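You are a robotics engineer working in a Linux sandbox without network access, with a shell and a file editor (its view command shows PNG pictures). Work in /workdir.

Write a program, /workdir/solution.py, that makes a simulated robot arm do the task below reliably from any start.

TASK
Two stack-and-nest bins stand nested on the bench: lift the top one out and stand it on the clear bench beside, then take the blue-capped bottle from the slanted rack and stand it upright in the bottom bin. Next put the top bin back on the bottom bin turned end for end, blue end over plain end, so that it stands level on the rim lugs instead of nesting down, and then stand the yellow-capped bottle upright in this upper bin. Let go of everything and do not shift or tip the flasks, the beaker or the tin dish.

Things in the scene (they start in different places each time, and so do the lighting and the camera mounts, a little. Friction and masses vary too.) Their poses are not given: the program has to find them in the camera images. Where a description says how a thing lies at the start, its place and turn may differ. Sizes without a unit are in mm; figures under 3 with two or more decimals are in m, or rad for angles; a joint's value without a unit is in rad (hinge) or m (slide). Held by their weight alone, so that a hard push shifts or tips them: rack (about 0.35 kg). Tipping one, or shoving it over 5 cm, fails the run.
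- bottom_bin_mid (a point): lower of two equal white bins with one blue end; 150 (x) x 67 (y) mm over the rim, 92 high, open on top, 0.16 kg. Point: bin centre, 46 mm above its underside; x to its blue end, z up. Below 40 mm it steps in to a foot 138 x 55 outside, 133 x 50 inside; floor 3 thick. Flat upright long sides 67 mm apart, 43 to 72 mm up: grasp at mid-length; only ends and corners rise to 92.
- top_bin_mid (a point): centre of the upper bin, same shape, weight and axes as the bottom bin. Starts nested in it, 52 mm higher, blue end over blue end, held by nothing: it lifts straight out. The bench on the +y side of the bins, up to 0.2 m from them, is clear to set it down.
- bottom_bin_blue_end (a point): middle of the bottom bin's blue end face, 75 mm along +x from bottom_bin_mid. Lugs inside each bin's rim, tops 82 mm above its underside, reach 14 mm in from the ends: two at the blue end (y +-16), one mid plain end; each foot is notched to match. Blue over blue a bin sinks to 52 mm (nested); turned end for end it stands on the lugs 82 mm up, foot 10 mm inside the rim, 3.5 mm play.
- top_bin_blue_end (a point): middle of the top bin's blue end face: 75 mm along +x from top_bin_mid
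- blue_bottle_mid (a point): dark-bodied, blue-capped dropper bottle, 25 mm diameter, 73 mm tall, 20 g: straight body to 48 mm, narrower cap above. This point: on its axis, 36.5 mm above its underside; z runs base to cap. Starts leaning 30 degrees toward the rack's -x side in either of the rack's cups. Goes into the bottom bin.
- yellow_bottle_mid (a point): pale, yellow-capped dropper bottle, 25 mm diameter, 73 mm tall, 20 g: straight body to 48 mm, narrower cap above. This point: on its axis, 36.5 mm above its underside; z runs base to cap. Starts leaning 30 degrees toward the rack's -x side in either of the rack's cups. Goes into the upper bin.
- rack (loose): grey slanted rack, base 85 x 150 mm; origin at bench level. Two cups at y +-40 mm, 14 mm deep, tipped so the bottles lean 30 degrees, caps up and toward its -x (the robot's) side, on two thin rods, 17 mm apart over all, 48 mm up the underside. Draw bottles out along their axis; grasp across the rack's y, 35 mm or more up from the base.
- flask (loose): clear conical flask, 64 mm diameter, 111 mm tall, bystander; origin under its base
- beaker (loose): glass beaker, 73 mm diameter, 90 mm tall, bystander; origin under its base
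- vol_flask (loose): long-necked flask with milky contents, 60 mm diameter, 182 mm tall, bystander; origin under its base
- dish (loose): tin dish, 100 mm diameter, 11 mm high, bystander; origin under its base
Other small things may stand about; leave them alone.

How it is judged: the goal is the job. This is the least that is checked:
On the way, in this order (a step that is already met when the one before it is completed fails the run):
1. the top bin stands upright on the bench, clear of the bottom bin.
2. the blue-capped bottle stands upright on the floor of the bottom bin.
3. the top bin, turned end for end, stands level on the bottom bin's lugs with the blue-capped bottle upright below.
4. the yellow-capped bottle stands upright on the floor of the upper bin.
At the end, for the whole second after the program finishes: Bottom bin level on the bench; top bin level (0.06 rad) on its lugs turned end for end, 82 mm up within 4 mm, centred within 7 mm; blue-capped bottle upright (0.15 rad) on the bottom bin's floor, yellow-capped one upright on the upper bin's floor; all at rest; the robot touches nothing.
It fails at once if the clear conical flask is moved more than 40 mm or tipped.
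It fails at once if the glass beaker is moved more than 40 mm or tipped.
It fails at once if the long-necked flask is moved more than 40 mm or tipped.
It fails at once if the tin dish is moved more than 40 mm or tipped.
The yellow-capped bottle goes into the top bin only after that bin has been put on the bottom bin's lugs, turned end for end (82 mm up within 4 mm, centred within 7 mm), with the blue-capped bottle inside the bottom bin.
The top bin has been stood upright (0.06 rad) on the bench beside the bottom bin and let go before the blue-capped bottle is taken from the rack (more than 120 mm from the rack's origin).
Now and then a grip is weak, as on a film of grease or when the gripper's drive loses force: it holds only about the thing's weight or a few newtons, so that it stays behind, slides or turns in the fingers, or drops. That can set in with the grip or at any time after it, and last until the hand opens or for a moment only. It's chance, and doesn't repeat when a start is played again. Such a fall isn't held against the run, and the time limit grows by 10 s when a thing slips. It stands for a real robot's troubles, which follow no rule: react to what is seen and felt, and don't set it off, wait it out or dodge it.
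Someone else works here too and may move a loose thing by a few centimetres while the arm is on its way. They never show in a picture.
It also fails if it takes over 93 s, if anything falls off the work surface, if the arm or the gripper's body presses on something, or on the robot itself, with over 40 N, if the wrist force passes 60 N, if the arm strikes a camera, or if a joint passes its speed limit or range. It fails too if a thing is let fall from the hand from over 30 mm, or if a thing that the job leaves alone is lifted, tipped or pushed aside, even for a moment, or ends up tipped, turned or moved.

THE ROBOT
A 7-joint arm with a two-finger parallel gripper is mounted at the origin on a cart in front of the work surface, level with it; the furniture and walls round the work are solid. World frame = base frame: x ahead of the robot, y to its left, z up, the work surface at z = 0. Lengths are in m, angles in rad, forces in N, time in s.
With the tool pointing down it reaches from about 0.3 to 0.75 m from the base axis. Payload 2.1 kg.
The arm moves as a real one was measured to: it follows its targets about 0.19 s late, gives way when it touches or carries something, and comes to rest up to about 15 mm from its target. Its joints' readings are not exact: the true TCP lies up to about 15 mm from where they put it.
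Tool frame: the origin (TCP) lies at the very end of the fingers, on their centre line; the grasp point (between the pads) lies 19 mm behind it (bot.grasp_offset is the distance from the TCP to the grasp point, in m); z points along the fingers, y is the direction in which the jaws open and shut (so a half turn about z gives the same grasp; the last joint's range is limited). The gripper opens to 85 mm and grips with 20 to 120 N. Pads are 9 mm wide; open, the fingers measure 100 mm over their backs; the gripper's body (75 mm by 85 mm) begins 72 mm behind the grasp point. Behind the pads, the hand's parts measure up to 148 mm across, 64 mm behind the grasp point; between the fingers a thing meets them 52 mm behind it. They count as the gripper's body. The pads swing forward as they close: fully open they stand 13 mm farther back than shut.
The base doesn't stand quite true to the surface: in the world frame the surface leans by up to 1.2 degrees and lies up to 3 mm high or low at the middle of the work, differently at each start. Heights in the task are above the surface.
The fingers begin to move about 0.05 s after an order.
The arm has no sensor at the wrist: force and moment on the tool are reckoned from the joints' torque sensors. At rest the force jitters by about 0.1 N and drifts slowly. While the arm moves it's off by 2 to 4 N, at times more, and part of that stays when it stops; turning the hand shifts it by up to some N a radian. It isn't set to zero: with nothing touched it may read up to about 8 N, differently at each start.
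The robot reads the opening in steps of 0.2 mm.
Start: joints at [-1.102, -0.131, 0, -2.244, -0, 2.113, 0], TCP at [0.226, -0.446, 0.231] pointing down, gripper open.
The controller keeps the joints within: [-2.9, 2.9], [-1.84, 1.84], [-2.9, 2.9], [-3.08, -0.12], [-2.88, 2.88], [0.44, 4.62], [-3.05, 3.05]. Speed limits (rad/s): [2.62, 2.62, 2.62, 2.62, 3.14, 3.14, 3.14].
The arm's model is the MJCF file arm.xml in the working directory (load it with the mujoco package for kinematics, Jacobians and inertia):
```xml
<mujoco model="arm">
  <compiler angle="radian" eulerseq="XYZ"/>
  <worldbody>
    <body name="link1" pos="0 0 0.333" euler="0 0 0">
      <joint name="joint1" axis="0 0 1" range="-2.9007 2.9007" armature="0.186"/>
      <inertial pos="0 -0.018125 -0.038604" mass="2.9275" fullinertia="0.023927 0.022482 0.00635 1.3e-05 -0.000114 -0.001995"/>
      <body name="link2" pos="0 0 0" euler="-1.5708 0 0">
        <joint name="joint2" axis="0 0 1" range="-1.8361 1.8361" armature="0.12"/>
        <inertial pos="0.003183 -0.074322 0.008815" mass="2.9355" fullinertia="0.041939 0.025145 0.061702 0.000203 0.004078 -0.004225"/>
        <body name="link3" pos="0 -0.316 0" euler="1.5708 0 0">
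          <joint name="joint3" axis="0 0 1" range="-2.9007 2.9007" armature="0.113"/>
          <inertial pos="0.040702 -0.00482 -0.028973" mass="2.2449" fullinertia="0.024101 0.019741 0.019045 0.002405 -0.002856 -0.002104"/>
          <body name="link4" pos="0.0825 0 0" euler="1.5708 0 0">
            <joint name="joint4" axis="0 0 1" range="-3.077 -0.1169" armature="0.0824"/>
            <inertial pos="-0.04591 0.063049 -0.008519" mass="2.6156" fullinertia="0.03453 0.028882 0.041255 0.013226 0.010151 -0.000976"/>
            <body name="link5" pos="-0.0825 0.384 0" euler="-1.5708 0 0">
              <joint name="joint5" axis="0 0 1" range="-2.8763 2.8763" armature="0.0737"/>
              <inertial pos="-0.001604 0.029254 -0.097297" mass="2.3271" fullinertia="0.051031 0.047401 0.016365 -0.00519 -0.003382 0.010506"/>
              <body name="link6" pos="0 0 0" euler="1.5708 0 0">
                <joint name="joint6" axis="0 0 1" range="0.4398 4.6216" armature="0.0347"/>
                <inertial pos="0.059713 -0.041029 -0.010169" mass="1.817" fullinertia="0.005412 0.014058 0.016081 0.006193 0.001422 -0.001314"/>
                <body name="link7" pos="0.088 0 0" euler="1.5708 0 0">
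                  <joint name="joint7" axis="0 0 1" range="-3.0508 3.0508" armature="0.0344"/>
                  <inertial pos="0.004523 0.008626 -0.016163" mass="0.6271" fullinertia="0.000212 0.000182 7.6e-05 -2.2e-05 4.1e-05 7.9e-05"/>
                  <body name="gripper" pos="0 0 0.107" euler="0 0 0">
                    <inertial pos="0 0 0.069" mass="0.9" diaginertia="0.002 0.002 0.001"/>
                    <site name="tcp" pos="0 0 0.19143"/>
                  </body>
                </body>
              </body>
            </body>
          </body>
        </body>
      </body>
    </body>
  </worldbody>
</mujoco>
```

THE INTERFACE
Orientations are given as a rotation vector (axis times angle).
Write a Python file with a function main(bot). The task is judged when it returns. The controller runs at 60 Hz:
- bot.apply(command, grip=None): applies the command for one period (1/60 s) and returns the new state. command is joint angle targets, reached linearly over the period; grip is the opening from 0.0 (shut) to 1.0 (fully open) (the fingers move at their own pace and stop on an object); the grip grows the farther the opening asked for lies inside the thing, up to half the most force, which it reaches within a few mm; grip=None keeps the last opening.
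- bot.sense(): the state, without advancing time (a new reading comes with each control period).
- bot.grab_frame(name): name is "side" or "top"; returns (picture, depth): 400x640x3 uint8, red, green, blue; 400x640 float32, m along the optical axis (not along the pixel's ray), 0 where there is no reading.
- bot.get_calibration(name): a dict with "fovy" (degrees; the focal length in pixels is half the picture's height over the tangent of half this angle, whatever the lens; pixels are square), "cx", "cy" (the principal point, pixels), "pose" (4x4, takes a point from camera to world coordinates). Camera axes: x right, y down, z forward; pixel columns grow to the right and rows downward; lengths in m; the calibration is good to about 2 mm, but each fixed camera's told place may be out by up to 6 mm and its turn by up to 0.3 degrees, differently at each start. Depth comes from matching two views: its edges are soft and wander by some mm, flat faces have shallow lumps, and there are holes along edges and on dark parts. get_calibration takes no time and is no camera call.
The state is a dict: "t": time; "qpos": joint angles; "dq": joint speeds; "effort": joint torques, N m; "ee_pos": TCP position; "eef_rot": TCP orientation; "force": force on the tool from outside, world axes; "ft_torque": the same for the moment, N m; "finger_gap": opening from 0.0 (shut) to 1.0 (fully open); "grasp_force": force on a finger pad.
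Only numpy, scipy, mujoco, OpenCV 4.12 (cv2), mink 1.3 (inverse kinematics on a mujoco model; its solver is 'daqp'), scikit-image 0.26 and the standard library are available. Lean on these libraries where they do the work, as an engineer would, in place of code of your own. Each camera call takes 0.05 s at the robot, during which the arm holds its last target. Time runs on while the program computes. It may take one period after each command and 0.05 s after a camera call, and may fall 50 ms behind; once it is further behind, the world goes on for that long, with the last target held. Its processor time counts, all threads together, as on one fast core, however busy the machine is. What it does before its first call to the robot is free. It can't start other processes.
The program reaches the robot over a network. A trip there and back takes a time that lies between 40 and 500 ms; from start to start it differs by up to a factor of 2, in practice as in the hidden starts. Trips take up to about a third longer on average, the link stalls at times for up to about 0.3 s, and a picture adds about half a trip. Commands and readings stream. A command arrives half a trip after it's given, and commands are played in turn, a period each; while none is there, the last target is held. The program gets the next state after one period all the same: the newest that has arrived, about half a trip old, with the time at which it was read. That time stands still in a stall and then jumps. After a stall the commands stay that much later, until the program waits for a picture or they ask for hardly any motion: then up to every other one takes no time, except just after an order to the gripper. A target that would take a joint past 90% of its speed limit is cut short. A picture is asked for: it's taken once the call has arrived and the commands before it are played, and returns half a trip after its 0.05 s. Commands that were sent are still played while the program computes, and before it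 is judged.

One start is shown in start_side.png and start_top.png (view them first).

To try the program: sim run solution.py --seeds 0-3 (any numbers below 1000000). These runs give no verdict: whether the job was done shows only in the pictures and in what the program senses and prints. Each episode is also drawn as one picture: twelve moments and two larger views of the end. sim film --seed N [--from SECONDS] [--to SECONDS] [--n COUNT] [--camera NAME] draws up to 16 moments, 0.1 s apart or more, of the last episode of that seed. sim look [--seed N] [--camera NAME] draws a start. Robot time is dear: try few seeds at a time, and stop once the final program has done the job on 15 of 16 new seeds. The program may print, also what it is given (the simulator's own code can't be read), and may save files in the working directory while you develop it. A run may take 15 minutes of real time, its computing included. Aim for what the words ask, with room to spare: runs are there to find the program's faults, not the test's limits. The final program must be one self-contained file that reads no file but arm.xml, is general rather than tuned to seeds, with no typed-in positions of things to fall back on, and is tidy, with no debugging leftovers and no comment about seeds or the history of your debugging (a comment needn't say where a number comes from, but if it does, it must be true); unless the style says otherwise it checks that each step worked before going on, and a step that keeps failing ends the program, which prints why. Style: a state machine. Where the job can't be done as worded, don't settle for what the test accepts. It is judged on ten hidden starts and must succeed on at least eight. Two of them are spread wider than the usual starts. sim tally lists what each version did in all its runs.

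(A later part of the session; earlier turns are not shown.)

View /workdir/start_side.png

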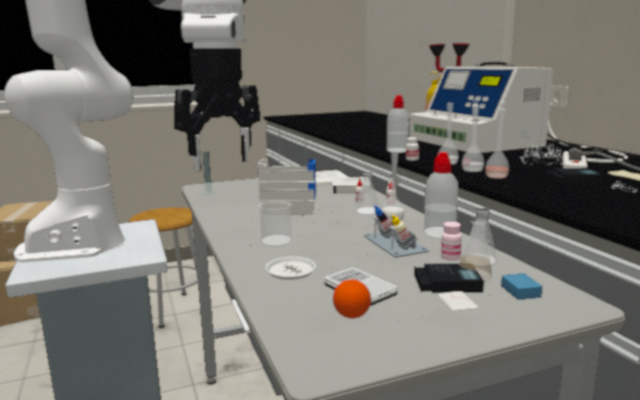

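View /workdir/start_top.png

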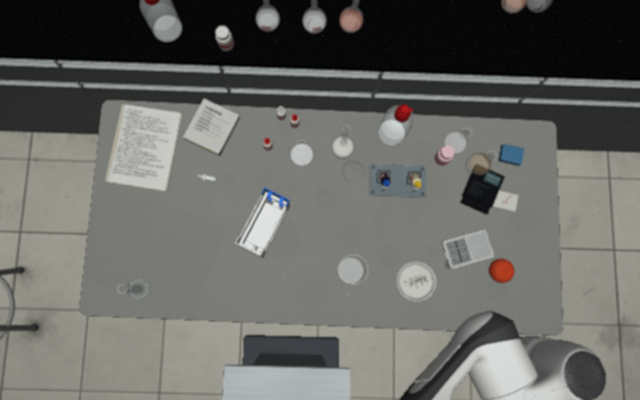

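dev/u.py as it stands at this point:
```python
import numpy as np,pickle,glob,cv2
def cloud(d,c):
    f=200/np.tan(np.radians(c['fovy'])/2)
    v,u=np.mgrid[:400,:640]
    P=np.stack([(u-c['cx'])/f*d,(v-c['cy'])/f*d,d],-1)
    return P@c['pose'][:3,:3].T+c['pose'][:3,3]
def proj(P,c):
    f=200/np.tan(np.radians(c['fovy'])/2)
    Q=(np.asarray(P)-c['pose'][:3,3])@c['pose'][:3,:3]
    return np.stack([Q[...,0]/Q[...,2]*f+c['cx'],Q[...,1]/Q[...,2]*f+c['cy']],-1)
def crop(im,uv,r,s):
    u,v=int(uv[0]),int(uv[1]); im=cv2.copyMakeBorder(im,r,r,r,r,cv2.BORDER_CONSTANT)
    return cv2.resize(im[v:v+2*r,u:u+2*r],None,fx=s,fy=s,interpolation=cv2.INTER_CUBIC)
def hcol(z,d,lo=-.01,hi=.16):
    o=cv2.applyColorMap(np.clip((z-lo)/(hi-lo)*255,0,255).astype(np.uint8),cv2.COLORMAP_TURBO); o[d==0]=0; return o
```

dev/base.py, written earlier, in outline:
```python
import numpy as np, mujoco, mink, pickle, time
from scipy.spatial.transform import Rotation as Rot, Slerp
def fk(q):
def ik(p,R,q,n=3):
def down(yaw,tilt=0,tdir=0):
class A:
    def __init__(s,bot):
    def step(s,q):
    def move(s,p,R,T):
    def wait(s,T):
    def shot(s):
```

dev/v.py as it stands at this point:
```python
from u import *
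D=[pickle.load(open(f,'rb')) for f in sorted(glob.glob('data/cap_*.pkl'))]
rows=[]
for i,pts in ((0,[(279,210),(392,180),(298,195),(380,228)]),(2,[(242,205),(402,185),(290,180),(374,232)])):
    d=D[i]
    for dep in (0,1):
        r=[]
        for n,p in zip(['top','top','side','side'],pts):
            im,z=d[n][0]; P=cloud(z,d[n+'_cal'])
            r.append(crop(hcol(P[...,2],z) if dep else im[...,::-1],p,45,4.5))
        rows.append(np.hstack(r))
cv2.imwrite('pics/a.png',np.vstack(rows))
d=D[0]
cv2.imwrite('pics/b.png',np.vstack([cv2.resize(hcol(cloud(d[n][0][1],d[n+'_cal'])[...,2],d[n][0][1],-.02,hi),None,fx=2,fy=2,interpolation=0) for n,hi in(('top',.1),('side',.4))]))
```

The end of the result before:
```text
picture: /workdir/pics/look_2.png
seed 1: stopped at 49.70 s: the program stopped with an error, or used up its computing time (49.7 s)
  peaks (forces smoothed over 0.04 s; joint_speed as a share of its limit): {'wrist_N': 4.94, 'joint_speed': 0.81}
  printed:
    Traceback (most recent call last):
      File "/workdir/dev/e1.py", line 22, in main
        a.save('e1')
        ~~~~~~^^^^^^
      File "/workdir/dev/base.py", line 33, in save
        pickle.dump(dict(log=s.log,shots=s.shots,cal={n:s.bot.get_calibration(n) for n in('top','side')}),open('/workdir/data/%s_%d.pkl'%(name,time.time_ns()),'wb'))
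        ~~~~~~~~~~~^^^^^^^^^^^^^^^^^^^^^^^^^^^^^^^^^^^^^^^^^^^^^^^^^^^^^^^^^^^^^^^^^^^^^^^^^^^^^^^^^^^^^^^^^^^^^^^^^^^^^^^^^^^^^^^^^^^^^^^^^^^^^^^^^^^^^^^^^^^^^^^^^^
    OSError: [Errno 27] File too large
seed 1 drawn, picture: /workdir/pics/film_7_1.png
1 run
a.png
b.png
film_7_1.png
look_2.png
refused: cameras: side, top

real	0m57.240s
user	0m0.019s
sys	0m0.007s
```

```bash
cd /workdir; ls -la data
```

View /workdir/pics/film_7_1.png

View /workdir/pics/look_2.png

```text
total 107568
drwxr-xr-x 2 agent agent     4096 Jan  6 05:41 .
drwxr-xr-x 5 agent agent     4096 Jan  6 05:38 ..
-rw-r--r-- 1 agent agent  7169632 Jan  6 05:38 cap_1799213901961520297.pkl
-rw-r--r-- 1 agent agent  7169632 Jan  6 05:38 cap_1799213902073150776.pkl
-rw-r--r-- 1 agent agent  7169632 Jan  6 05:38 cap_1799213902109956663.pkl
-rw-r--r-- 1 agent agent  7169632 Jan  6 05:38 cap_1799213902906777863.pkl
-rw-r--r-- 1 agent agent  7169632 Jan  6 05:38 cap_1799213906939055027.pkl
-rw-r--r-- 1 agent agent  7169632 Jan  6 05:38 cap_1799213907076417195.pkl
-rw-r--r-- 1 agent agent 67108864 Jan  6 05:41 e1_1799214093508288571.pkl
```

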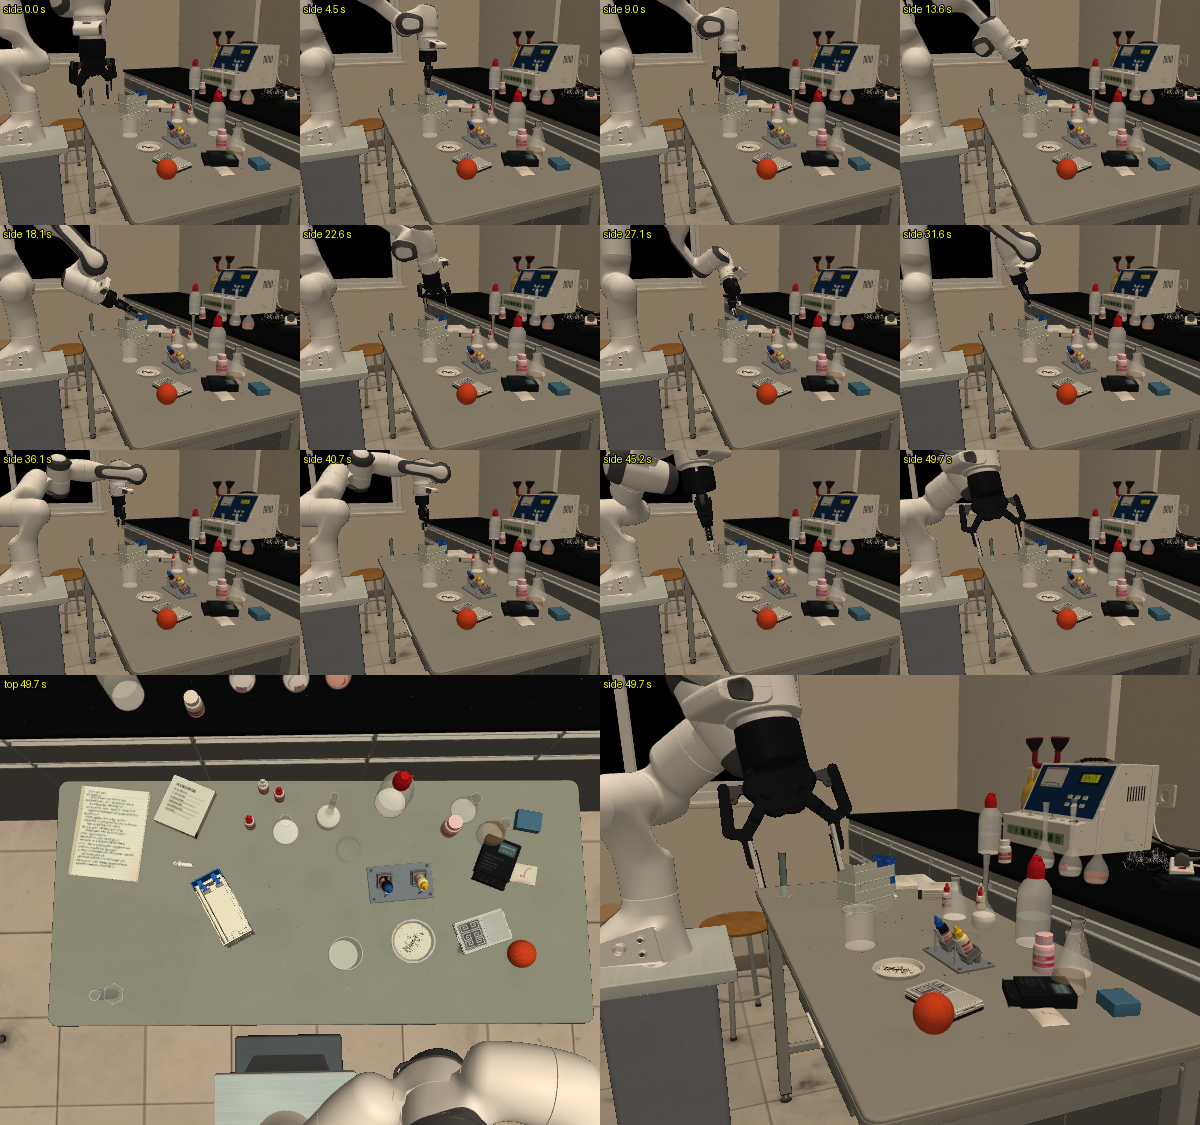

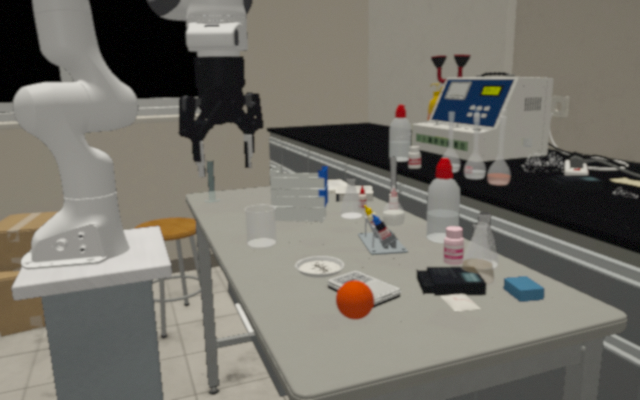

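```bash
cd /workdir; cat > dev/salv.py <<'E'
import pickle,glob,numpy as np
U=pickle._Unpickler(open(glob.glob('data/e1_*')[0],'rb'))
try: U.load()
except Exception as e: print(type(e))
objs=list(U.memo.values())
shots=[o for o in objs if isinstance(o,dict) and 'top' in o and 's' in o]
log=[o for o in objs if isinstance(o,tuple) and len(o)==3 and isinstance(o[2],dict) and 'qpos' in o[2]]
print(len(shots),len(log))
d=pickle.load(open(sorted(glob.glob('data/cap_*'))[2],'rb')); print(d['top_cal']['pose'][:3,3])
pickle.dump(dict(log=log,shots=shots,cal={n:d[n+'_cal'] for n in('top','side')}),open('data/E1.pkl','wb'))
E
python dev/salv.py; cat > dev/v.py <<'E'
from u import *; from base import *
E=pickle.load(open('data/E1.pkl','rb')); cal=E['cal']
for n in('top','side'):
    t=[]
    for s in E['shots']:
        p,R=fk(s['s']['qpos']); im=s[n][0][...,::-1].copy()
        c=proj(p-R[:,2]*.05,cal[n]); r=50 if n=='top' or p[1]>-.4 else 100
        o=crop(im,c,r,200/r); uv=(proj(p,cal[n])-c.astype(int)+r+.5)*200/r
        cv2.circle(o,tuple(uv.astype(int)),2,(0,0,255),-1); t.append(o)
    t+=[t[0]*0]*(20-len(t))
    cv2.imwrite('pics/%s.png'%n,np.vstack([np.hstack(t[i:i+4]) for i in range(0,20,4)]))
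np.set_printoptions(precision=1,suppress=True,linewidth=200)
L=E['log']
for i in range(0,len(L),15):
    q,g,s=L[i]; print('%.2f'%s['t'],fk(q)[0]*1e3,(s['ee_pos']-fk(q)[0])*1e3,(s['qpos']-q)*1e3,s['force'],'%.2f'%s['finger_gap'])
E
python dev/v.py
```

```text
<class 'EOFError'>
18 2670
[ 0.3812095  -0.0229452   1.38302229]
0.26 [ 225.9 -446.1  230.6] [ 0. -0.  0.] [-0. -0.  0.  0. -0.  0.  0.] [-0.4 -2.2 -0.5] 1.00
0.51 [ 229.7 -439.4  230.8] [-3.7 -6.6 -0.3] [-12.8  12.9   0.   13.5  -0.   -0.9   8.4] [-0.3 -2.1 -0.3] 1.00
0.76 [ 247.8 -407.1  231.7] [-17.7 -35.5  -2.4] [-67.5  71.3   0.1  71.2  -0.   -3.   43.8] [-2.6 -3.3 -1.1] 1.00
1.01 [ 282.  -346.   233.3] [-29.  -68.6  -7.6] [-138.   138.1    2.2  124.3   -0.1    0.5   69.4] [-1.9 -3.4 -0.2] 1.00
1.26 [ 326.  -267.6  235.4] [-32.3 -86.1  -7.3] [-198.1  136.4    8.4  113.5   -0.1   11.    71.5] [ 0.6 -2.1 -0.3] 1.00
1.47 [ 369.2 -190.5  237.5] [-37.  -94.7  -5.9] [-245.1   84.7   13.7   63.4   -0.1   13.    70.7] [ 0.9 -1.5 -1. ] 1.00
1.76 [ 401.6 -132.9  239.1] [-25.  -63.   -3.9] [-174.3    9.    16.7   -2.3   -0.    11.    64.3] [ 0.5 -0.5 -0.4] 1.00
2.01 [ 417.4 -104.6  239.9] [-15.9 -32.5  -4.3] [-97.7 -15.5  16.7 -25.6   0.   10.7  50.1] [2.1 1.8 0.5] 1.00
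2.26 [ 420. -100.  240.] [-6.5 -3.4 -3.1] [-25.6 -16.8  16.7 -24.4   0.   10.6  34.9] [ 1.7  2.5 -1.3] 1.00
2.51 [ 420. -100.  240.] [-3.   1.4 -3. ] [-12.4  -9.7  16.3 -17.6   0.   10.7  22.7] [ 0.3  2.9 -1.5] 1.00
2.76 [ 420. -100.  240.] [-2.9  0.3 -3.3] [-12.4  -7.6  13.3 -16.3  -0.   10.7  18. ] [ 0.4  3.6 -1.5] 1.00
3.01 [ 420. -100.  240.] [-2.9  0.2 -3.3] [-12.4  -7.6  13.2 -16.2   0.   10.7  17.7] [ 0.3  3.7 -1.5] 1.00
3.53 [ 420. -100.  240.] [-2.9  0.2 -3.3] [-12.4  -7.6  13.2 -16.1   0.   10.7  17.6] [ 0.3  3.8 -1.5] 1.00
3.78 [423.7 -93.9 231.5] [-6.6 -5.8  5.2] [-28.  -23.4  13.3  -8.    0.  -13.4 -40.6] [ 0.3  3.8 -1.5] 1.00
4.03 [435.9 -73.4 202.8] [-17.1 -21.9  28.5] [ -67.9  -70.    12.8   12.4    0.   -87.3 -195.7] [-0.5  2.7  0.1] 1.00
4.28 [447.4 -54.3 176.1] [-14.7 -20.9  30.7] [ -62.5  -75.    12.8   12.3    0.   -93.1 -196.2] [0.5 2.  0.6] 1.00
4.53 [450. -50. 170.] [-6.4 -4.9  6.9] [-24.  -17.3  12.8   5.2   0.  -36.9 -68.4] [ 1.3  0.5 -1.1] 1.00
4.78 [450. -50. 170.] [-3.7 -0.8 -2.4] [-14.1   7.2  12.6   5.2   0.  -16.4 -20.5] [1.  1.2 0.4] 1.00
5.03 [450. -50. 170.] [-3.4 -1.4 -2.3] [-14.1   7.2  11.1   5.2   0.  -15.3 -16.5] [1.  1.1 0.7] 1.00
5.54 [450. -50. 170.] [-3.4 -1.4 -2.3] [-14.1   7.2  11.    5.2   0.  -15.2 -13.8] [1.1 1.3 0.9] 1.00
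5.80 [450. -50. 170.] [-3.4 -1.4 -2.3] [-14.    7.2  11.1   5.2   0.  -15.2 123.5] [1.  1.  0.8] 1.00
6.05 [450. -50. 170.] [-3.2 -0.3 -2.3] [-11.5   7.2  11.1   5.2   0.  -15.1 324.6] [1.  1.3 0.6] 1.00
6.30 [450. -50. 170.] [-3.1 -0.2 -2.3] [-11.4   7.2  11.    5.2   0.  -14.9 271.9] [-0.5  3.6 -0.4] 1.00
6.54 [450. -50. 170.] [-3.  -0.2 -2.2] [-11.4   7.2  11.1   5.2   0.  -14.7  83.1] [ 1.3  4.  -0.2] 1.00
6.80 [450. -50. 170.] [-3.1 -0.2 -2.3] [-11.4   7.2  11.1   5.2   0.  -14.6  24.8] [1.5 4.4 0.1] 1.00
7.05 [450. -50. 170.] [-3.  -0.2 -2.2] [-11.4   7.2  11.1   5.2  -0.  -14.6  18.3] [1.8 4.5 0.2] 1.00
7.57 [450. -50. 170.] [-3.  -0.2 -2.2] [-11.4   7.2  11.1   5.2  -0.  -14.6  28. ] [1.5 4.5 0.2] 1.00
7.82 [450. -50. 170.] [-3.  -0.2 -2.2] [-11.4   7.2  11.1   5.2   0.  -14.6 202.2] [1.6 4.3 0.8] 1.00
8.07 [450. -50. 170.] [-3.  -0.2 -2.2] [-11.4   7.2  11.1   5.2   0.  -14.6 360.4] [0.5 4.6 1.4] 1.00
8.32 [450. -50. 170.] [-3.  -0.2 -2.3] [-11.4   7.2  11.1   5.2  -0.  -14.6 247. ] [-0.9  4.6  0.6] 1.00
8.57 [450. -50. 170.] [-3.  -0.2 -2.3] [-11.3   7.2  11.1   5.2   0.  -14.6  60.5] [-2.4  5.5  0.7] 1.00
8.82 [450. -50. 170.] [-3.  -0.2 -2.3] [-11.3   7.2  11.1   5.2   0.  -14.6  22.5] [-2.8  5.8  0.8] 1.00
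9.07 [450. -50. 170.] [-3.  -0.2 -2.2] [-11.4   7.2  11.1   5.2   0.  -14.6  18. ] [-2.9  5.9  0.8] 1.00
9.58 [450.3 -50.  170.2] [-3.3 -0.2 -2.4] [-10.6   8.3  11.1   6.5  -2.4 -16.9  13.9] [-2.9  5.8  0.8] 1.00
9.82 [453.2 -50.  171.9] [-5.4 -0.5 -3.9] [ -1.5  21.   10.8  21.7 -30.6 -41.7 -27.8] [-3.5  6.1  0.7] 1.00
10.08 [460.5 -50.  176.3] [-5.5 -1.2 -6.6] [  14.8   52.8    3.1   61.5  -76.1  -89.1 -105.1] [-2.8  5.7 -0.1] 1.00
10.33 [471.1 -50.  182.7] [ -4.8  -0.8 -10.8] [  10.8   83.8   -0.1  101.3  -99.3 -138.9 -172.2] [-2.2  5.6 -0.7] 1.00
10.58 [482.7 -50.  189.6] [ -4.   -1.2 -11.7] [ -12.2   85.5   -1.   116.4  -87.2 -173.7 -224.4] [-1.2  5.9 -0.8] 1.00
10.83 [492.4 -50.  195.4] [ -3.3  -5.4 -10.7] [ -36.3   63.2   -1.   100.1  -38.1 -169.5 -247.7] [-0.1  4.9  0.1] 1.00
11.08 [498.2 -50.  198.9] [-1.5 -5.2 -8.9] [ -28.5   39.8   -0.9   66.3   11.9 -117.4 -202.6] [-0.7  4.2 -0.2] 1.00
11.33 [500. -50. 200.] [ 1.  -2.9 -7. ] [ -11.1   29.7   -1.    36.2   33.2  -52.2 -104.2] [-1.2  1.6 -0. ] 1.00
11.58 [500. -50. 200.] [ 2.  -2.9 -6. ] [ -6.7  27.1  -1.   24.1  24.4 -23.5 -42.3] [-0.3  1.7  0. ] 1.00
11.83 [500. -50. 200.] [ 2.2 -3.1 -5.5] [ -6.7  26.2  -1.   23.2  23.8 -21.2 -34. ] [-0.6  1.4 -0.4] 1.00
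12.08 [500. -50. 200.] [ 2.3 -3.1 -5.5] [ -6.7  26.1  -1.   23.2  23.8 -21.1 -33.1] [-0.5  1.2 -0.4] 1.00
12.60 [500. -50. 200.] [ 2.3 -3.1 -5.4] [ -7.7  26.5  -1.   25.6  19.  -26.  -29.1] [-0.5  1.3 -0.3] 1.00
12.86 [500. -50. 200.] [ 2.6 -3.6 -5.3] [-15.8  28.4  -1.   38.9 -19.2 -53.9   2.1] [-0.6  1.7 -0.1] 1.00
13.11 [500. -50. 200.] [ 3.3 -3.9 -5.1] [ -37.1   28.1   -0.9   52.5 -129.   -91.5   97.4] [-0.6  1.8  0.4] 1.00
13.36 [500. -50. 200.] [ 4.  -2.2 -4.9] [ -86.4   14.    -0.9   33.  -357.3 -113.7  298.4] [-0.3  1.4  1.5] 1.00
13.61 [500. -50. 200.] [ 2.3 -1.2 -2.6] [-101.4  -40.3   -0.1 -122.9 -880.9  -74.3  819.4] [0.5 1.7 1.1] 1.00
13.86 [500. -50. 200.] [1.9 0.4 5.6] [  41.3  -56.8    1.5 -168.3 -929.6    3.2  960.1] [-1.6  4.2 -0.8] 1.00
14.11 [500. -50. 200.] [ 5.3 -8.4 12.2] [  58.2  -28.1    1.5  -66.9 -559.    32.8  667.4] [-1.   3.7  1.7] 1.00
14.36 [500. -50. 200.] [-7.5 -2.5 -3.4] [  17.1   -9.9    1.5  -23.1 -106.6   19.   192.7] [-2.6  2.1  1.5] 1.00
14.61 [500. -50. 200.] [-6.7  0.8 -3.8] [  9.   -7.3   1.5 -15.4 -28.5  10.7  48. ] [-2.6  2.6  0.8] 1.00
14.86 [500. -50. 200.] [-5.6  0.9 -2.6] [  8.9  -7.3   1.5 -12.9 -27.6  10.7  38.7] [-2.9  2.9  0.5] 1.00
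15.38 [500. -50. 200.] [-5.6  0.9 -2.7] [  9.   -7.1   1.5 -12.9 -27.6  10.7  37.6] [-2.9  2.8  0.6] 1.00
15.62 [500. -50. 200.] [-5.7  0.9 -2.8] [ 15.3  -5.6   1.5 -12.2 -53.6  17.4  68.1] [-2.9  2.7  0.5] 1.00
15.88 [500. -50. 200.] [-5.7  2.1 -3.1] [  40.1    3.3    1.5   -2.2 -138.5   48.9  169.8] [-3.3  2.5  0.9] 1.00
16.13 [500. -50. 200.] [-4.3  3.2 -3.9] [  55.4   23.1    1.5   32.  -170.2   95.7  213.3] [-4.1  1.8  1.5] 1.00
16.38 [500. -50. 200.] [ 0.8  2.4 -3.7] [  49.7   47.5    1.5   79.2 -132.7  138.8  172.4] [-4.6  2.4  1.9] 1.00
16.63 [500. -50. 200.] [ 3.5  2.1 -8.3] [ 37.7  63.2   1.5  97.6 -88.4 149.7 118.8] [-4.2  3.6  3.2] 1.00
16.88 [500. -50. 200.] [ 4.   2.3 -9.6] [ 26.6  56.6   1.6  85.3 -57.6 127.9  79.7] [-4.1  3.   3.3] 1.00
17.13 [500. -50. 200.] [ 3.3  2.6 -9.2] [ 16.5  43.6   1.6  57.3 -38.4  81.7  53.1] [-4.1  3.2  3.2] 1.00
17.38 [500. -50. 200.] [ 2.4  2.8 -8.9] [  9.   35.3   1.6  32.3 -27.6  37.2  36.8] [-3.3  3.4  2.3] 1.00
17.63 [500. -50. 200.] [ 2.   2.9 -8.4] [  6.8  31.4   1.6  23.8 -24.8  22.9  32.1] [-3.3  3.4  2.2] 1.00
17.88 [500. -50. 200.] [ 2.1  2.9 -7.8] [  6.7  30.    1.6  23.3 -24.8  22.2  31.9] [-3.4  3.7  2.1] 1.00
18.40 [500. -50. 200.] [ 2.2  2.9 -7.7] [  6.7  29.9   1.6  23.1 -24.5  22.   32.2] [-3.5  3.6  2. ] 1.00
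18.65 [500. -50. 200.] [ 2.2  2.9 -7.7] [ 6.9 29.2  1.6 18.  -1.  11.9 55.5] [-3.5  3.6  2.1] 1.00
18.90 [500.  -50.1 200.1] [ 2.3  3.1 -7.5] [ 38.   26.5 -35.8   0.1  91.2 -23.2  81.8] [-3.2  2.8  1.8] 1.00
19.15 [499.6 -50.6 201. ] [ 1.   3.8 -9.1] [ 204.7   36.5 -239.   -17.5  217.5  -51.2   14.5] [-3.4  2.6  1.5] 1.00
19.40 [498.9 -50.7 202.8] [ 0.8  4.  -9.1] [ 232.1   62.8 -287.3  -12.8  259.2  -43.3    8.6] [-1.9  3.2 -0.6] 1.00
19.65 [498.2 -50.1 204.5] [ 2.3  4.5 -7.3] [ 215.2  103.4 -270.3    5.8  229.3   -2.8    8.5] [-5.1  4.7 -0.6] 1.00
19.90 [498.1 -49.3 204.7] [ 2.7  4.6 -4.9] [ 205.1  170.7 -237.6   22.6  128.1   87.8    8.5] [-4.7  4.2 -2.4] 1.00
20.14 [498.2 -49.1 204. ] [ 6.4  7.8 -0.4] [ 134.1  183.6 -140.2   32.9   38.9  124.9    6.6] [-6.2  5.8 -2.7] 1.00
20.40 [498.3 -49.1 203.9] [6.6 6.7 0.5] [ 31.3  74.4 -28.8  22.8  15.1  48.3   6.6] [-5.3  6.8 -3.3] 1.00
20.65 [498.3 -49.1 203.9] [3.2 2.9 0.5] [11.8 28.2 -5.9  9.9 14.8 24.6  6.6] [-3.9  5.8 -2.1] 1.00
20.90 [498.3 -49.1 203.9] [2.7 2.4 0.7] [11.4 24.6 -5.6  8.4 14.8 23.   6.6] [-4.1  5.5 -1.9] 1.00
21.42 [497.6 -49.2 212.6] [ 3.4  2.3 -8.1] [-1134.   -400.6  1073.6   -38.5   327.6  -577.2     6.6] [-4.2  5.6 -1.7] 1.00
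21.67 [498.3 -49.2 204.7] [ 5.8  4.7 44.8] [-940.9 -380.1  878.4  -60.   171.5 -463.2    9. ] [-6.1  6.1 -1.9] 1.00
21.92 [498.6 -49.3 203.2] [-1.1 -9.1 65. ] [ -286.7  -161.5   403.5    42.6  1161.2    11.  -1174.9] [-7.5  7.   0.9] 1.00
22.17 [498.9 -49.5 202.4] [ 3.  -6.9 16.4] [   92.9   -83.2    88.2  -176.1   729.3   457.4 -1077.1] [-5.   5.5 -0.6] 1.00
22.42 [499.3 -49.7 201.5] [ 1.9 21.7  0.8] [ 166.7 -207.8   24.2 -343.7  111.1  545.8 -780.2] [-4.1  6.7 -0.6] 1.00
22.67 [499.7 -49.8 200.7] [-10.1   8.8  10.2] [ 117.8 -246.4    3.6 -257.5  -86.   318.9 -455.4] [-0.4  5.6  2.1] 1.00
22.92 [499.9 -50.  200.2] [-11.9  -2.1   2.1] [  70.2 -159.5   -3.3 -148.1  -93.5  182.4 -200.7] [1.5 3.5 2.3] 1.00
23.17 [500. -50. 200.] [-8.2 -2.9 -7.3] [ 29.2 -60.   -3.3 -66.1 -48.1  84.8 -90.8] [0.6 1.3 0.6] 1.00
23.42 [500. -50. 200.] [-5.2 -3.7 -9.2] [  6.6 -11.   -3.3 -26.3 -18.8  33.9 -33. ] [ 1.3  0.5 -0.1] 1.00
23.67 [500. -50. 200.] [-3.8 -3.1 -7.1] [  5.9  -6.7  -3.3 -17.6 -15.8  24.4 -18.5] [ 1.5  0.8 -1.1] 1.00
23.91 [500. -50. 200.] [-3.6 -3.1 -6.6] [  5.8  -6.7  -3.3 -16.5 -15.7  23.3 -16.5] [ 1.7  0.7 -1.3] 1.00
24.43 [500. -50. 200.] [-3.6 -3.  -6.6] [  2.6  -2.1  -3.3 -13.5 -11.3  17.1 -20.4] [ 1.7  0.7 -1.4] 1.00
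24.69 [500. -50. 200.] [-3.3 -3.  -6.4] [-36.2  49.3  -3.1  21.3  43.8 -53.9 -68.8] [ 1.5  0.8 -1.4] 1.00
24.94 [500. -50. 200.] [ 3.  -4.8 -7.3] [-112.3  139.5   -3.1   98.4  170.9 -170.  -181.6] [ 1.4  0.3 -1.3] 1.00
25.19 [500. -50. 200.] [ 9.2 -5.3 -7.8] [-169.2  154.    -0.3  139.6  334.7 -191.2 -339.2] [ 1.6 -0.1  0.2] 1.00
25.44 [500. -50. 200.] [ 7.1 -1.1 -4.1] [-177.9   63.5    5.6   85.5  441.1  -55.4 -438.9] [ 2.9  1.3 -0.1] 1.00
25.69 [500. -50. 200.] [ 2.5  3.8 -1.8] [-152.   -39.7    9.6    1.7  336.7  101.2 -342.3] [ 4.3  4.  -0.8] 1.00
25.94 [500. -50. 200.] [-4.2  6.9 -2.8] [ -93.4  -79.4    9.8  -43.4  173.   125.3 -179.4] [ 3.6  5.1 -1. ] 1.00
26.19 [500. -50. 200.] [-8.   5.5 -6.8] [-36.3 -45.3   9.8 -41.9  62.1  66.2 -60.3] [ 1.8  5.2 -2.1] 1.00
26.44 [500. -50. 200.] [-5.2  3.8 -7.8] [-15.4 -11.2   9.8 -21.7  22.1  28.7 -17.4] [ 1.4  5.  -2.4] 1.00
26.69 [500. -50. 200.] [-3.7  2.5 -6.1] [-15.3  -8.    9.  -15.1  18.8  22.9 -15.8] [ 1.3  4.8 -2.9] 1.00
26.80 [500. -50. 200.] [-3.5  2.5 -5.8] [-15.3  -8.1   9.  -14.5  18.7  22.3 -15.7] [ 1.3  4.5 -3. ] 1.00
27.51 [500. -50. 200.] [-3.5  2.5 -5.8] [-11.8   1.7   9.   -4.3  19.6   8.6 -17.3] [ 1.4  4.4 -3.3] 0.83
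27.76 [500. -50. 200.] [-3.3  2.2 -5.7] [ 14.8  69.2   8.4  66.2  26.  -88.6 -23.5] [ 1.1  4.6 -3. ] 0.39
28.01 [500. -50. 200.] [ 6.1  5.5 -7.5] [  73.   176.     2.7  184.    40.9 -230.1  -25.8] [ 1.3  5.1 -1.5] 0.00
28.26 [500. -50. 200.] [14.1  3.5 -7.7] [ 137.1  212.    -0.6  243.6   58.5 -346.4  -20.7] [ 1.8  5.9 -1.7] 0.00
28.51 [500. -50. 200.] [16.4 -2.  -5.1] [ 192.2  138.2   -4.3  213.9   92.7 -410.2  -26.7] [1.  4.6 0.4] 0.00
28.76 [500. -50. 200.] [11.9 -3.2 -3.3] [ 239.2  -36.7   -5.6  -53.   916.4 -402.8 -817.2] [ 1.   4.6 -0.7] 0.00
29.01 [499.5 -48.2 201.2] [ 4.  -6.8 -1.6] [ -533.3   -47.4   425.7  -249.3  1576.9   -45.8 -1667.4] [0.8 2.5 0.7] 0.00
29.26 [499.1 -47.9 201.6] [-4.9 23.8 -0.3] [ -555.8   -16.    477.9  -158.6  1017.8    27.1 -1138.9] [-1.5  3.4  0.6] 0.00
29.51 [499.1 -47.9 201.6] [-3.3 29.   6.9] [-190.5  -14.1  163.1  -59.2  464.5   18.9 -624.3] [-2.   5.7  2.6] 0.00
29.76 [499.1 -47.9 201.6] [-7.3  0.9 -2.7] [ -33.1   -9.    17.4  -18.1   53.4    8.3 -138.6] [-2.7  2.8  1. ] 0.00
30.27 [498.6 -46.1 202.8] [-5.1 -1.3 -3.8] [  86.8  -15.4 -111.2  -12.5   24.4    1.6  -66.4] [-2.9  2.8  1.1] 0.00
30.52 [498.9 -38.2 202.4] [-4.9 -8.2 -2. ] [ 150.2  -42.9 -192.2  -44.    24.4  -44.8  -92.4] [-2.4  2.9  0.7] 0.00
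30.77 [498.6  -4.2 201.1] [ -4.1 -31.5   1.9] [ 498.  -112.5 -581.4 -165.3   24.4 -207.6 -159.7] [-2.1  2.5  0.5] 0.00
31.02 [ 303.4 -161.7   15.8] [189.4 148.  189.8] [ 141.6 -119.   117.4  647.8  -57.5  908.2   87.6] [-1.3  1.4  0.6] 0.00
31.27 [501.3 110.4 199.5] [ -7.5 -96.8   6.2] [-1432.3  -583.3  1329.4  -594.8   -55.3  -617.3  -222.2] [-1.1 -0.2  1.6] 0.00
31.52 [500.7 143.  199.4] [-11.7 -78.5   9.7] [-983.9 -640.7  966.  -663.  -148.7 -650.4 -140.4] [-1.6  0.5  1.4] 0.00
31.77 [500.6 148.8 199.4] [-19.1 -72.3  -9.8] [-517.1 -394.   464.9 -418.8  -89.1 -344.4  -86. ] [ 1.1  0.  -0.1] 0.00
32.02 [500.6 148.8 199.4] [ -8.2 -38.6 -14.2] [-131.1  -84.8   81.2 -124.7    0.8  -70.8  -55.5] [ 4.1  0.5 -0.3] 0.00
32.27 [500.6 148.8 199.4] [-4.3 21.4 -8. ] [ 20.8  -9.8  29.6 -18.    0.8 -31.2   7.2] [ 1.2  3.  -0.1] 0.00
32.79 [500.6 148.8 199.4] [ 2.2 -1.  -4.1] [ -4.   -6.    6.6 -14.1   0.8 -22.    6.7] [0.2 3.6 0.2] 0.00
33.03 [500.6 148.8 199.4] [ 2.1 -1.  -4.1] [ -4.   -6.    6.6 -14.1   0.8 -21.9   6.7] [0.4 3.5 0.1] 0.33
33.28 [500.6 148.8 199.4] [ 2.1 -1.  -4.1] [ -4.   -6.    6.6 -14.1   0.8 -21.9   6.7] [0.4 3.6 0.3] 0.77
33.54 [500.6 148.8 199.4] [ 2.1 -1.  -4.1] [ -3.9  -6.    6.6 -14.1   0.8 -21.9   6.7] [0.2 3.6 0.2] 1.00
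34.08 [501.1 148.  198.8] [ 1.5 -0.2 -3.5] [ 22.4   4.4 -27.8 -16.7  15.9 -17.2   6.7] [0.2 3.3 0.2] 1.00
34.33 [500.9 175.6 198.8] [  1.4 -26.5  -4.3] [-71.5 -64.4  80.4 -52.5 -74.  -57.5   6.7] [0.5 2.1 0.6] 1.00
34.58 [499.9 240.9 198.7] [  0.5 -67.8   0.6] [-175.4 -243.9  267.5 -145.3 -261.7 -161.7    6.7] [ 1.3 -0.2  0.9] 1.00
34.83 [495.2 285.4 195.8] [  2.4 -46.1   8.5] [-105.4 -193.8  189.9  -90.9 -185.9  -99.9    6.7] [ 3.4  0.9 -0.1] 1.00
35.08 [494.2 291.1 195.1] [-1.4 -3.  -2.1] [-10.9 -48.9  57.6 -24.5 -47.2 -37.7   6.7] [1.4 3.1 0.5] 1.00
35.33 [494.2 291.1 195.1] [-1.7  2.2 -6. ] [  7.7 -14.8  27.2 -12.9 -25.7 -28.7   6.7] [1.  3.6 0.7] 1.00
35.57 [494.2 291.1 195.1] [ 0.9 -1.9 -3. ] [  3.7 -14.6  18.  -12.9 -23.5 -25.3   6.7] [-0.2  3.9 -0.3] 1.00
36.10 [495.2 290.4 195.1] [ 0.1 -1.3 -2.9] [ 16.9  -6.5  -0.5 -23.4 -12.1 -23.9   6.7] [-0.2  3.9 -0.2] 1.00
36.35 [496.  290.8 195. ] [-0.8 -2.6 -4. ] [  4.  -18.1  23.  -18.7 -27.4 -25.7   6.7] [-0.1  3.9  0.6] 1.00
36.60 [496.  290.8 195. ] [ 0. -2. -3.] [  3.9 -18.1  20.5 -17.6 -24.  -25.7   6.7] [ 0.   3.  -0.3] 1.00
36.85 [495.6 288.6 194. ] [ 0.4  0.4 -2. ] [ 15.9  32.8 -41.6  -1.8  32.3  14.6   6.7] [-0.   3.  -0.3] 1.00
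37.10 [497.7 290.6 194.8] [-1.8 -2.4 -4. ] [  5.1 -20.9  25.3 -22.4 -29.1 -26.4   6.7] [0.2 2.9 0.4] 1.00
37.35 [497.7 290.6 194.8] [-0.3 -1.8 -2.4] [  4.3 -21.   21.9 -19.5 -24.9 -26.4   6.7] [ 0.5  2.5 -0.7] 1.00
37.60 [496.8 287.8 193.5] [ 0.7  1.3 -0.9] [ 16.1  45.8 -56.7   7.   48.2  28.4   6.7] [ 0.5  2.5 -0.9] 1.00
37.85 [501.  290.1 194.5] [-4.  -1.7 -3.4] [ 12.1 -24.8  24.3 -31.  -31.5 -27.1   6.7] [ 0.6  2.8 -0.8] 1.00
38.10 [501.1 290.1 194.5] [-1.  -1.7 -2.4] [  6.7 -22.5  22.  -23.4 -25.9 -27.2   6.7] [ 0.5  3.  -0.8] 1.00
38.35 [501.1 290.1 194.5] [-0.6 -1.2 -2.1] [  6.6 -21.7  21.2 -21.2 -25.1 -27.1   6.7] [ 0.9  2.8 -1. ] 1.00
38.59 [507. 289. 194.] [-7.1 -0.5 -2.6] [ 26.1 -27.2  17.5 -45.  -32.9 -28.1   6.7] [ 1.1  3.1 -0.7] 1.00
38.85 [507.8 289.  193.9] [-2.3 -1.6 -2.3] [ 11.3 -24.3  21.2 -30.2 -27.7 -28.    6.7] [ 1.   3.2 -0.2] 1.00
39.10 [507.8 289.  193.9] [-0.2 -1.7 -2.1] [  6.5 -22.   21.1 -23.2 -25.  -28.    6.7] [0.8 3.4 0.2] 1.00
39.35 [499.8 290.  194.7] [ 7.8 -2.3 -3.3] [-15.  -10.2  23.    5.4 -13.4 -28.1   6.7] [1.2 3.7 1. ] 1.00
39.60 [494.2 291.1 195.1] [ 9.6 -3.2 -3.2] [-35.5 -10.8  39.3  29.1 -20.7 -20.5   6.7] [ 2.8  2.7 -0.4] 1.00
39.85 [494.2 291.1 195.1] [ 6.   0.8 -0.4] [-17.4 -10.8  27.3  23.9 -20.7 -17.6   6.7] [ 1.8  2.6 -1.1] 1.00
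40.09 [493.5 287.3 194. ] [6.3 4.2 0.4] [ -3.2  57.8 -52.1  47.2  53.6  37.7   6.7] [ 1.8  2.6 -0.7] 1.00
40.35 [494.3 261.9 198.8] [ 2.6 25.3 -8.8] [ 25.1 125.5 -91.5  82.3 119.6  70.3   6.7] [ 0.6  4.7 -0.1] 0.59
40.60 [495.9 186.7 212.5] [  2.8  74.2 -22.3] [ 118.2  257.8 -173.8  157.9  232.9  119.3    6.7] [ 1.9  6.4 -0.3] 0.50
40.85 [497.3  67.2 234. ] [  8.5 115.1 -31.3] [ 307.6  301.1 -274.8  141.   270.6   93.9    6.7] [ 1.4  6.2 -0.8] 0.50
41.10 [498.6 -68.7 258.7] [  7.3 126.6 -36.3] [ 458.7  156.2 -308.2  -12.9  170.4   -7.    59.6] [ 2.1  4.4 -0.3] 0.50
41.35 [ 499.5 -190.4  280.5] [ -0.1 113.9 -35.6] [ 363.   -71.8 -146.8 -247.7   27.  -130.2  111.8] [ 1.4  2.8 -1.2] 0.50
41.60 [ 495.8 -267.3  290.5] [ -4.6  76.9 -12.3] [ 231.8 -146.   -98.5 -293.7   16.  -112.3   46.9] [ 1.6  0.7 -1.2] 0.50
41.85 [ 492.3 -293.8  292.3] [-4.5 26.4 -2.2] [  75.1  -75.1  -38.8 -141.9   15.8  -45.7   13. ] [ 1.4  0.8 -0.6] 0.50
42.10 [ 491.9 -296.1  292.3] [-3.5  1.5 -4.6] [ 16.8 -28.3 -22.3 -64.8  15.8 -32.5   3.9] [1.4 2.8 0.2] 0.50
42.35 [ 481.1 -311.6  292.5] [12.2 17.2 -3.8] [ 46.2 -13.4 -15.9 -34.6  15.7 -27.1  44.4] [0.5 2.2 0.1] 0.50
42.60 [ 448.9 -356.3  292.5] [35.9 47.6 -3. ] [120.4 -11.7 -21.8 -30.4  10.9 -25.8 129. ] [ 2.3  4.1 -0.3] 0.50
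42.85 [ 396.9 -424.4  290.5] [54.4 68.  -1.3] [182.9 -32.7 -37.  -67.1   9.2 -25.7 185.2] [ 1.3  3.  -0.4] 0.50
43.10 [ 335.8 -497.5  286.1] [58.3 70.7  1.5] [ 198.5  -73.   -48.4 -136.3    9.2  -25.7  186.2] [2.1 3.  0.1] 0.50
43.34 [ 281.  -556.1  281.2] [49.4 60.2  2.6] [ 167.8 -102.2  -45.7 -189.     9.2  -25.7  148.3] [ 2.5  2.4 -0.3] 0.50
43.59 [ 245.2 -589.9  277.9] [28.6 37.5  0.9] [ 102.4  -93.1  -32.  -176.7    9.2  -25.7   87.8] [ 2.3  3.2 -0.8] 0.50
43.85 [ 232.2 -601.2  276.8] [ 7.  13.7 -1.7] [  38.9  -55.8  -19.1 -112.3    9.2  -25.7   34.3] [3.7 2.6 0.4] 0.50
44.09 [ 231.5 -601.8  276.8] [-0.9  1.5 -2.7] [ 11.5 -27.7 -13.7 -61.2   9.2 -25.7  12.6] [1.7 2.9 1. ] 0.50
44.35 [ 231.5 -601.8  276.8] [ 1.9 -0.7 -2.1] [ 10.7 -18.3 -11.2 -41.1   9.2 -24.9  12.1] [ 0.7  3.2 -0.2] 0.50
44.60 [ 231.5 -601.8  276.8] [ 2.4 -1.1 -1.7] [ 10.7 -16.4 -11.2 -36.3   9.3 -24.1  12.1] [ 0.7  3.1 -0.6] 0.50
45.13 [ 231.5 -601.8  276.8] [ 2.5 -1.2 -1.7] [ 10.7 -15.7 -11.2 -35.1   9.2 -23.9  12.1] [ 0.7  2.9 -0.5] 0.58
45.38 [ 231.5 -601.8  276.8] [ 2.5 -1.2 -1.7] [ 10.7 -15.7 -11.2 -35.    9.2 -23.8  12.1] [ 0.7  3.  -0.6] 1.00
45.63 [ 231.5 -601.8  276.8] [ 2.5 -1.2 -1.7] [ 10.7 -15.7 -11.2 -34.9   9.3 -23.8  12.1] [ 0.7  2.9 -0.8] 1.00
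46.15 [ 231.5 -601.8  276.8] [ 2.5 -1.2 -1.7] [ 10.7 -15.7 -11.2 -34.8   9.2 -23.7  12.1] [ 0.7  2.9 -1. ] 0.81
46.40 [ 231.5 -601.8  276.8] [ 2.5 -1.2 -1.7] [ 10.7 -15.6 -11.2 -34.8   9.2 -23.7  12.1] [ 0.7  2.9 -0.7] 0.37
46.65 [ 231.5 -601.8  276.8] [ 2.5 -1.2 -1.7] [ 10.7 -15.5 -11.2 -34.8   9.2 -23.7  12.1] [ 0.7  2.7 -0.7] 0.00
46.90 [ 231.5 -601.8  276.8] [ 2.5 -1.2 -1.7] [ 10.7 -15.5 -11.2 -34.8   9.2 -23.7  12.1] [ 0.7  2.8 -0.6] 0.00
47.42 [ 231.5 -602.1  276.8] [ 2.5 -0.9 -1.7] [  9.3 -16.5  -8.7 -36.3   9.2 -23.7 -28. ] [ 0.6  2.7 -0.5] 0.17
47.67 [ 231.6 -602.5  277. ] [ 2.5 -0.4 -2.1] [  -8.6  -19.7   18.1  -39.2    9.3  -23.7 -253.6] [ 0.9  2.2 -0.4] 0.61
47.92 [ 231.  -602.2  276.8] [ 2.1 -1.6 -1.9] [ -21.3  -18.6   34.4  -33.4    9.2  -23.7 -467.2] [2.1 2.6 0.8] 1.00
48.17 [ 226.1 -603.1  274.8] [ 7.7 -0.4  0. ] [-224.2  -53.6  660.4  165.8 -535.8  -23.4 -250.4] [ 1.1 -0.6  1. ] 1.00
48.41 [ 215.8 -601.8  269.2] [16.2 -1.4 -0.5] [-317.4  -91.4  745.2  437.  -620.8  -11.6  -39.9] [-0.1 -1.   3.6] 1.00
48.67 [ 212.1 -601.   267.4] [ 39.    8.1 -34.3] [-135.3   -8.2  301.6  252.7 -181.3   -4.     4.3] [ 0.6 -0.8 -1.7] 1.00
48.92 [ 212.1 -601.   267.4] [  2.1  -5.  -12.5] [-37.7  21.9  40.9  77.3 -29.4  -2.2   6.9] [-1.8 -1.2  0.8] 1.00
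49.17 [ 212.1 -601.   267.4] [-5.5 -5.5 -0.3] [-25.2   4.7  13.1  43.  -20.3  -2.1   6.9] [-1.8 -2.9  0.9] 1.00
```

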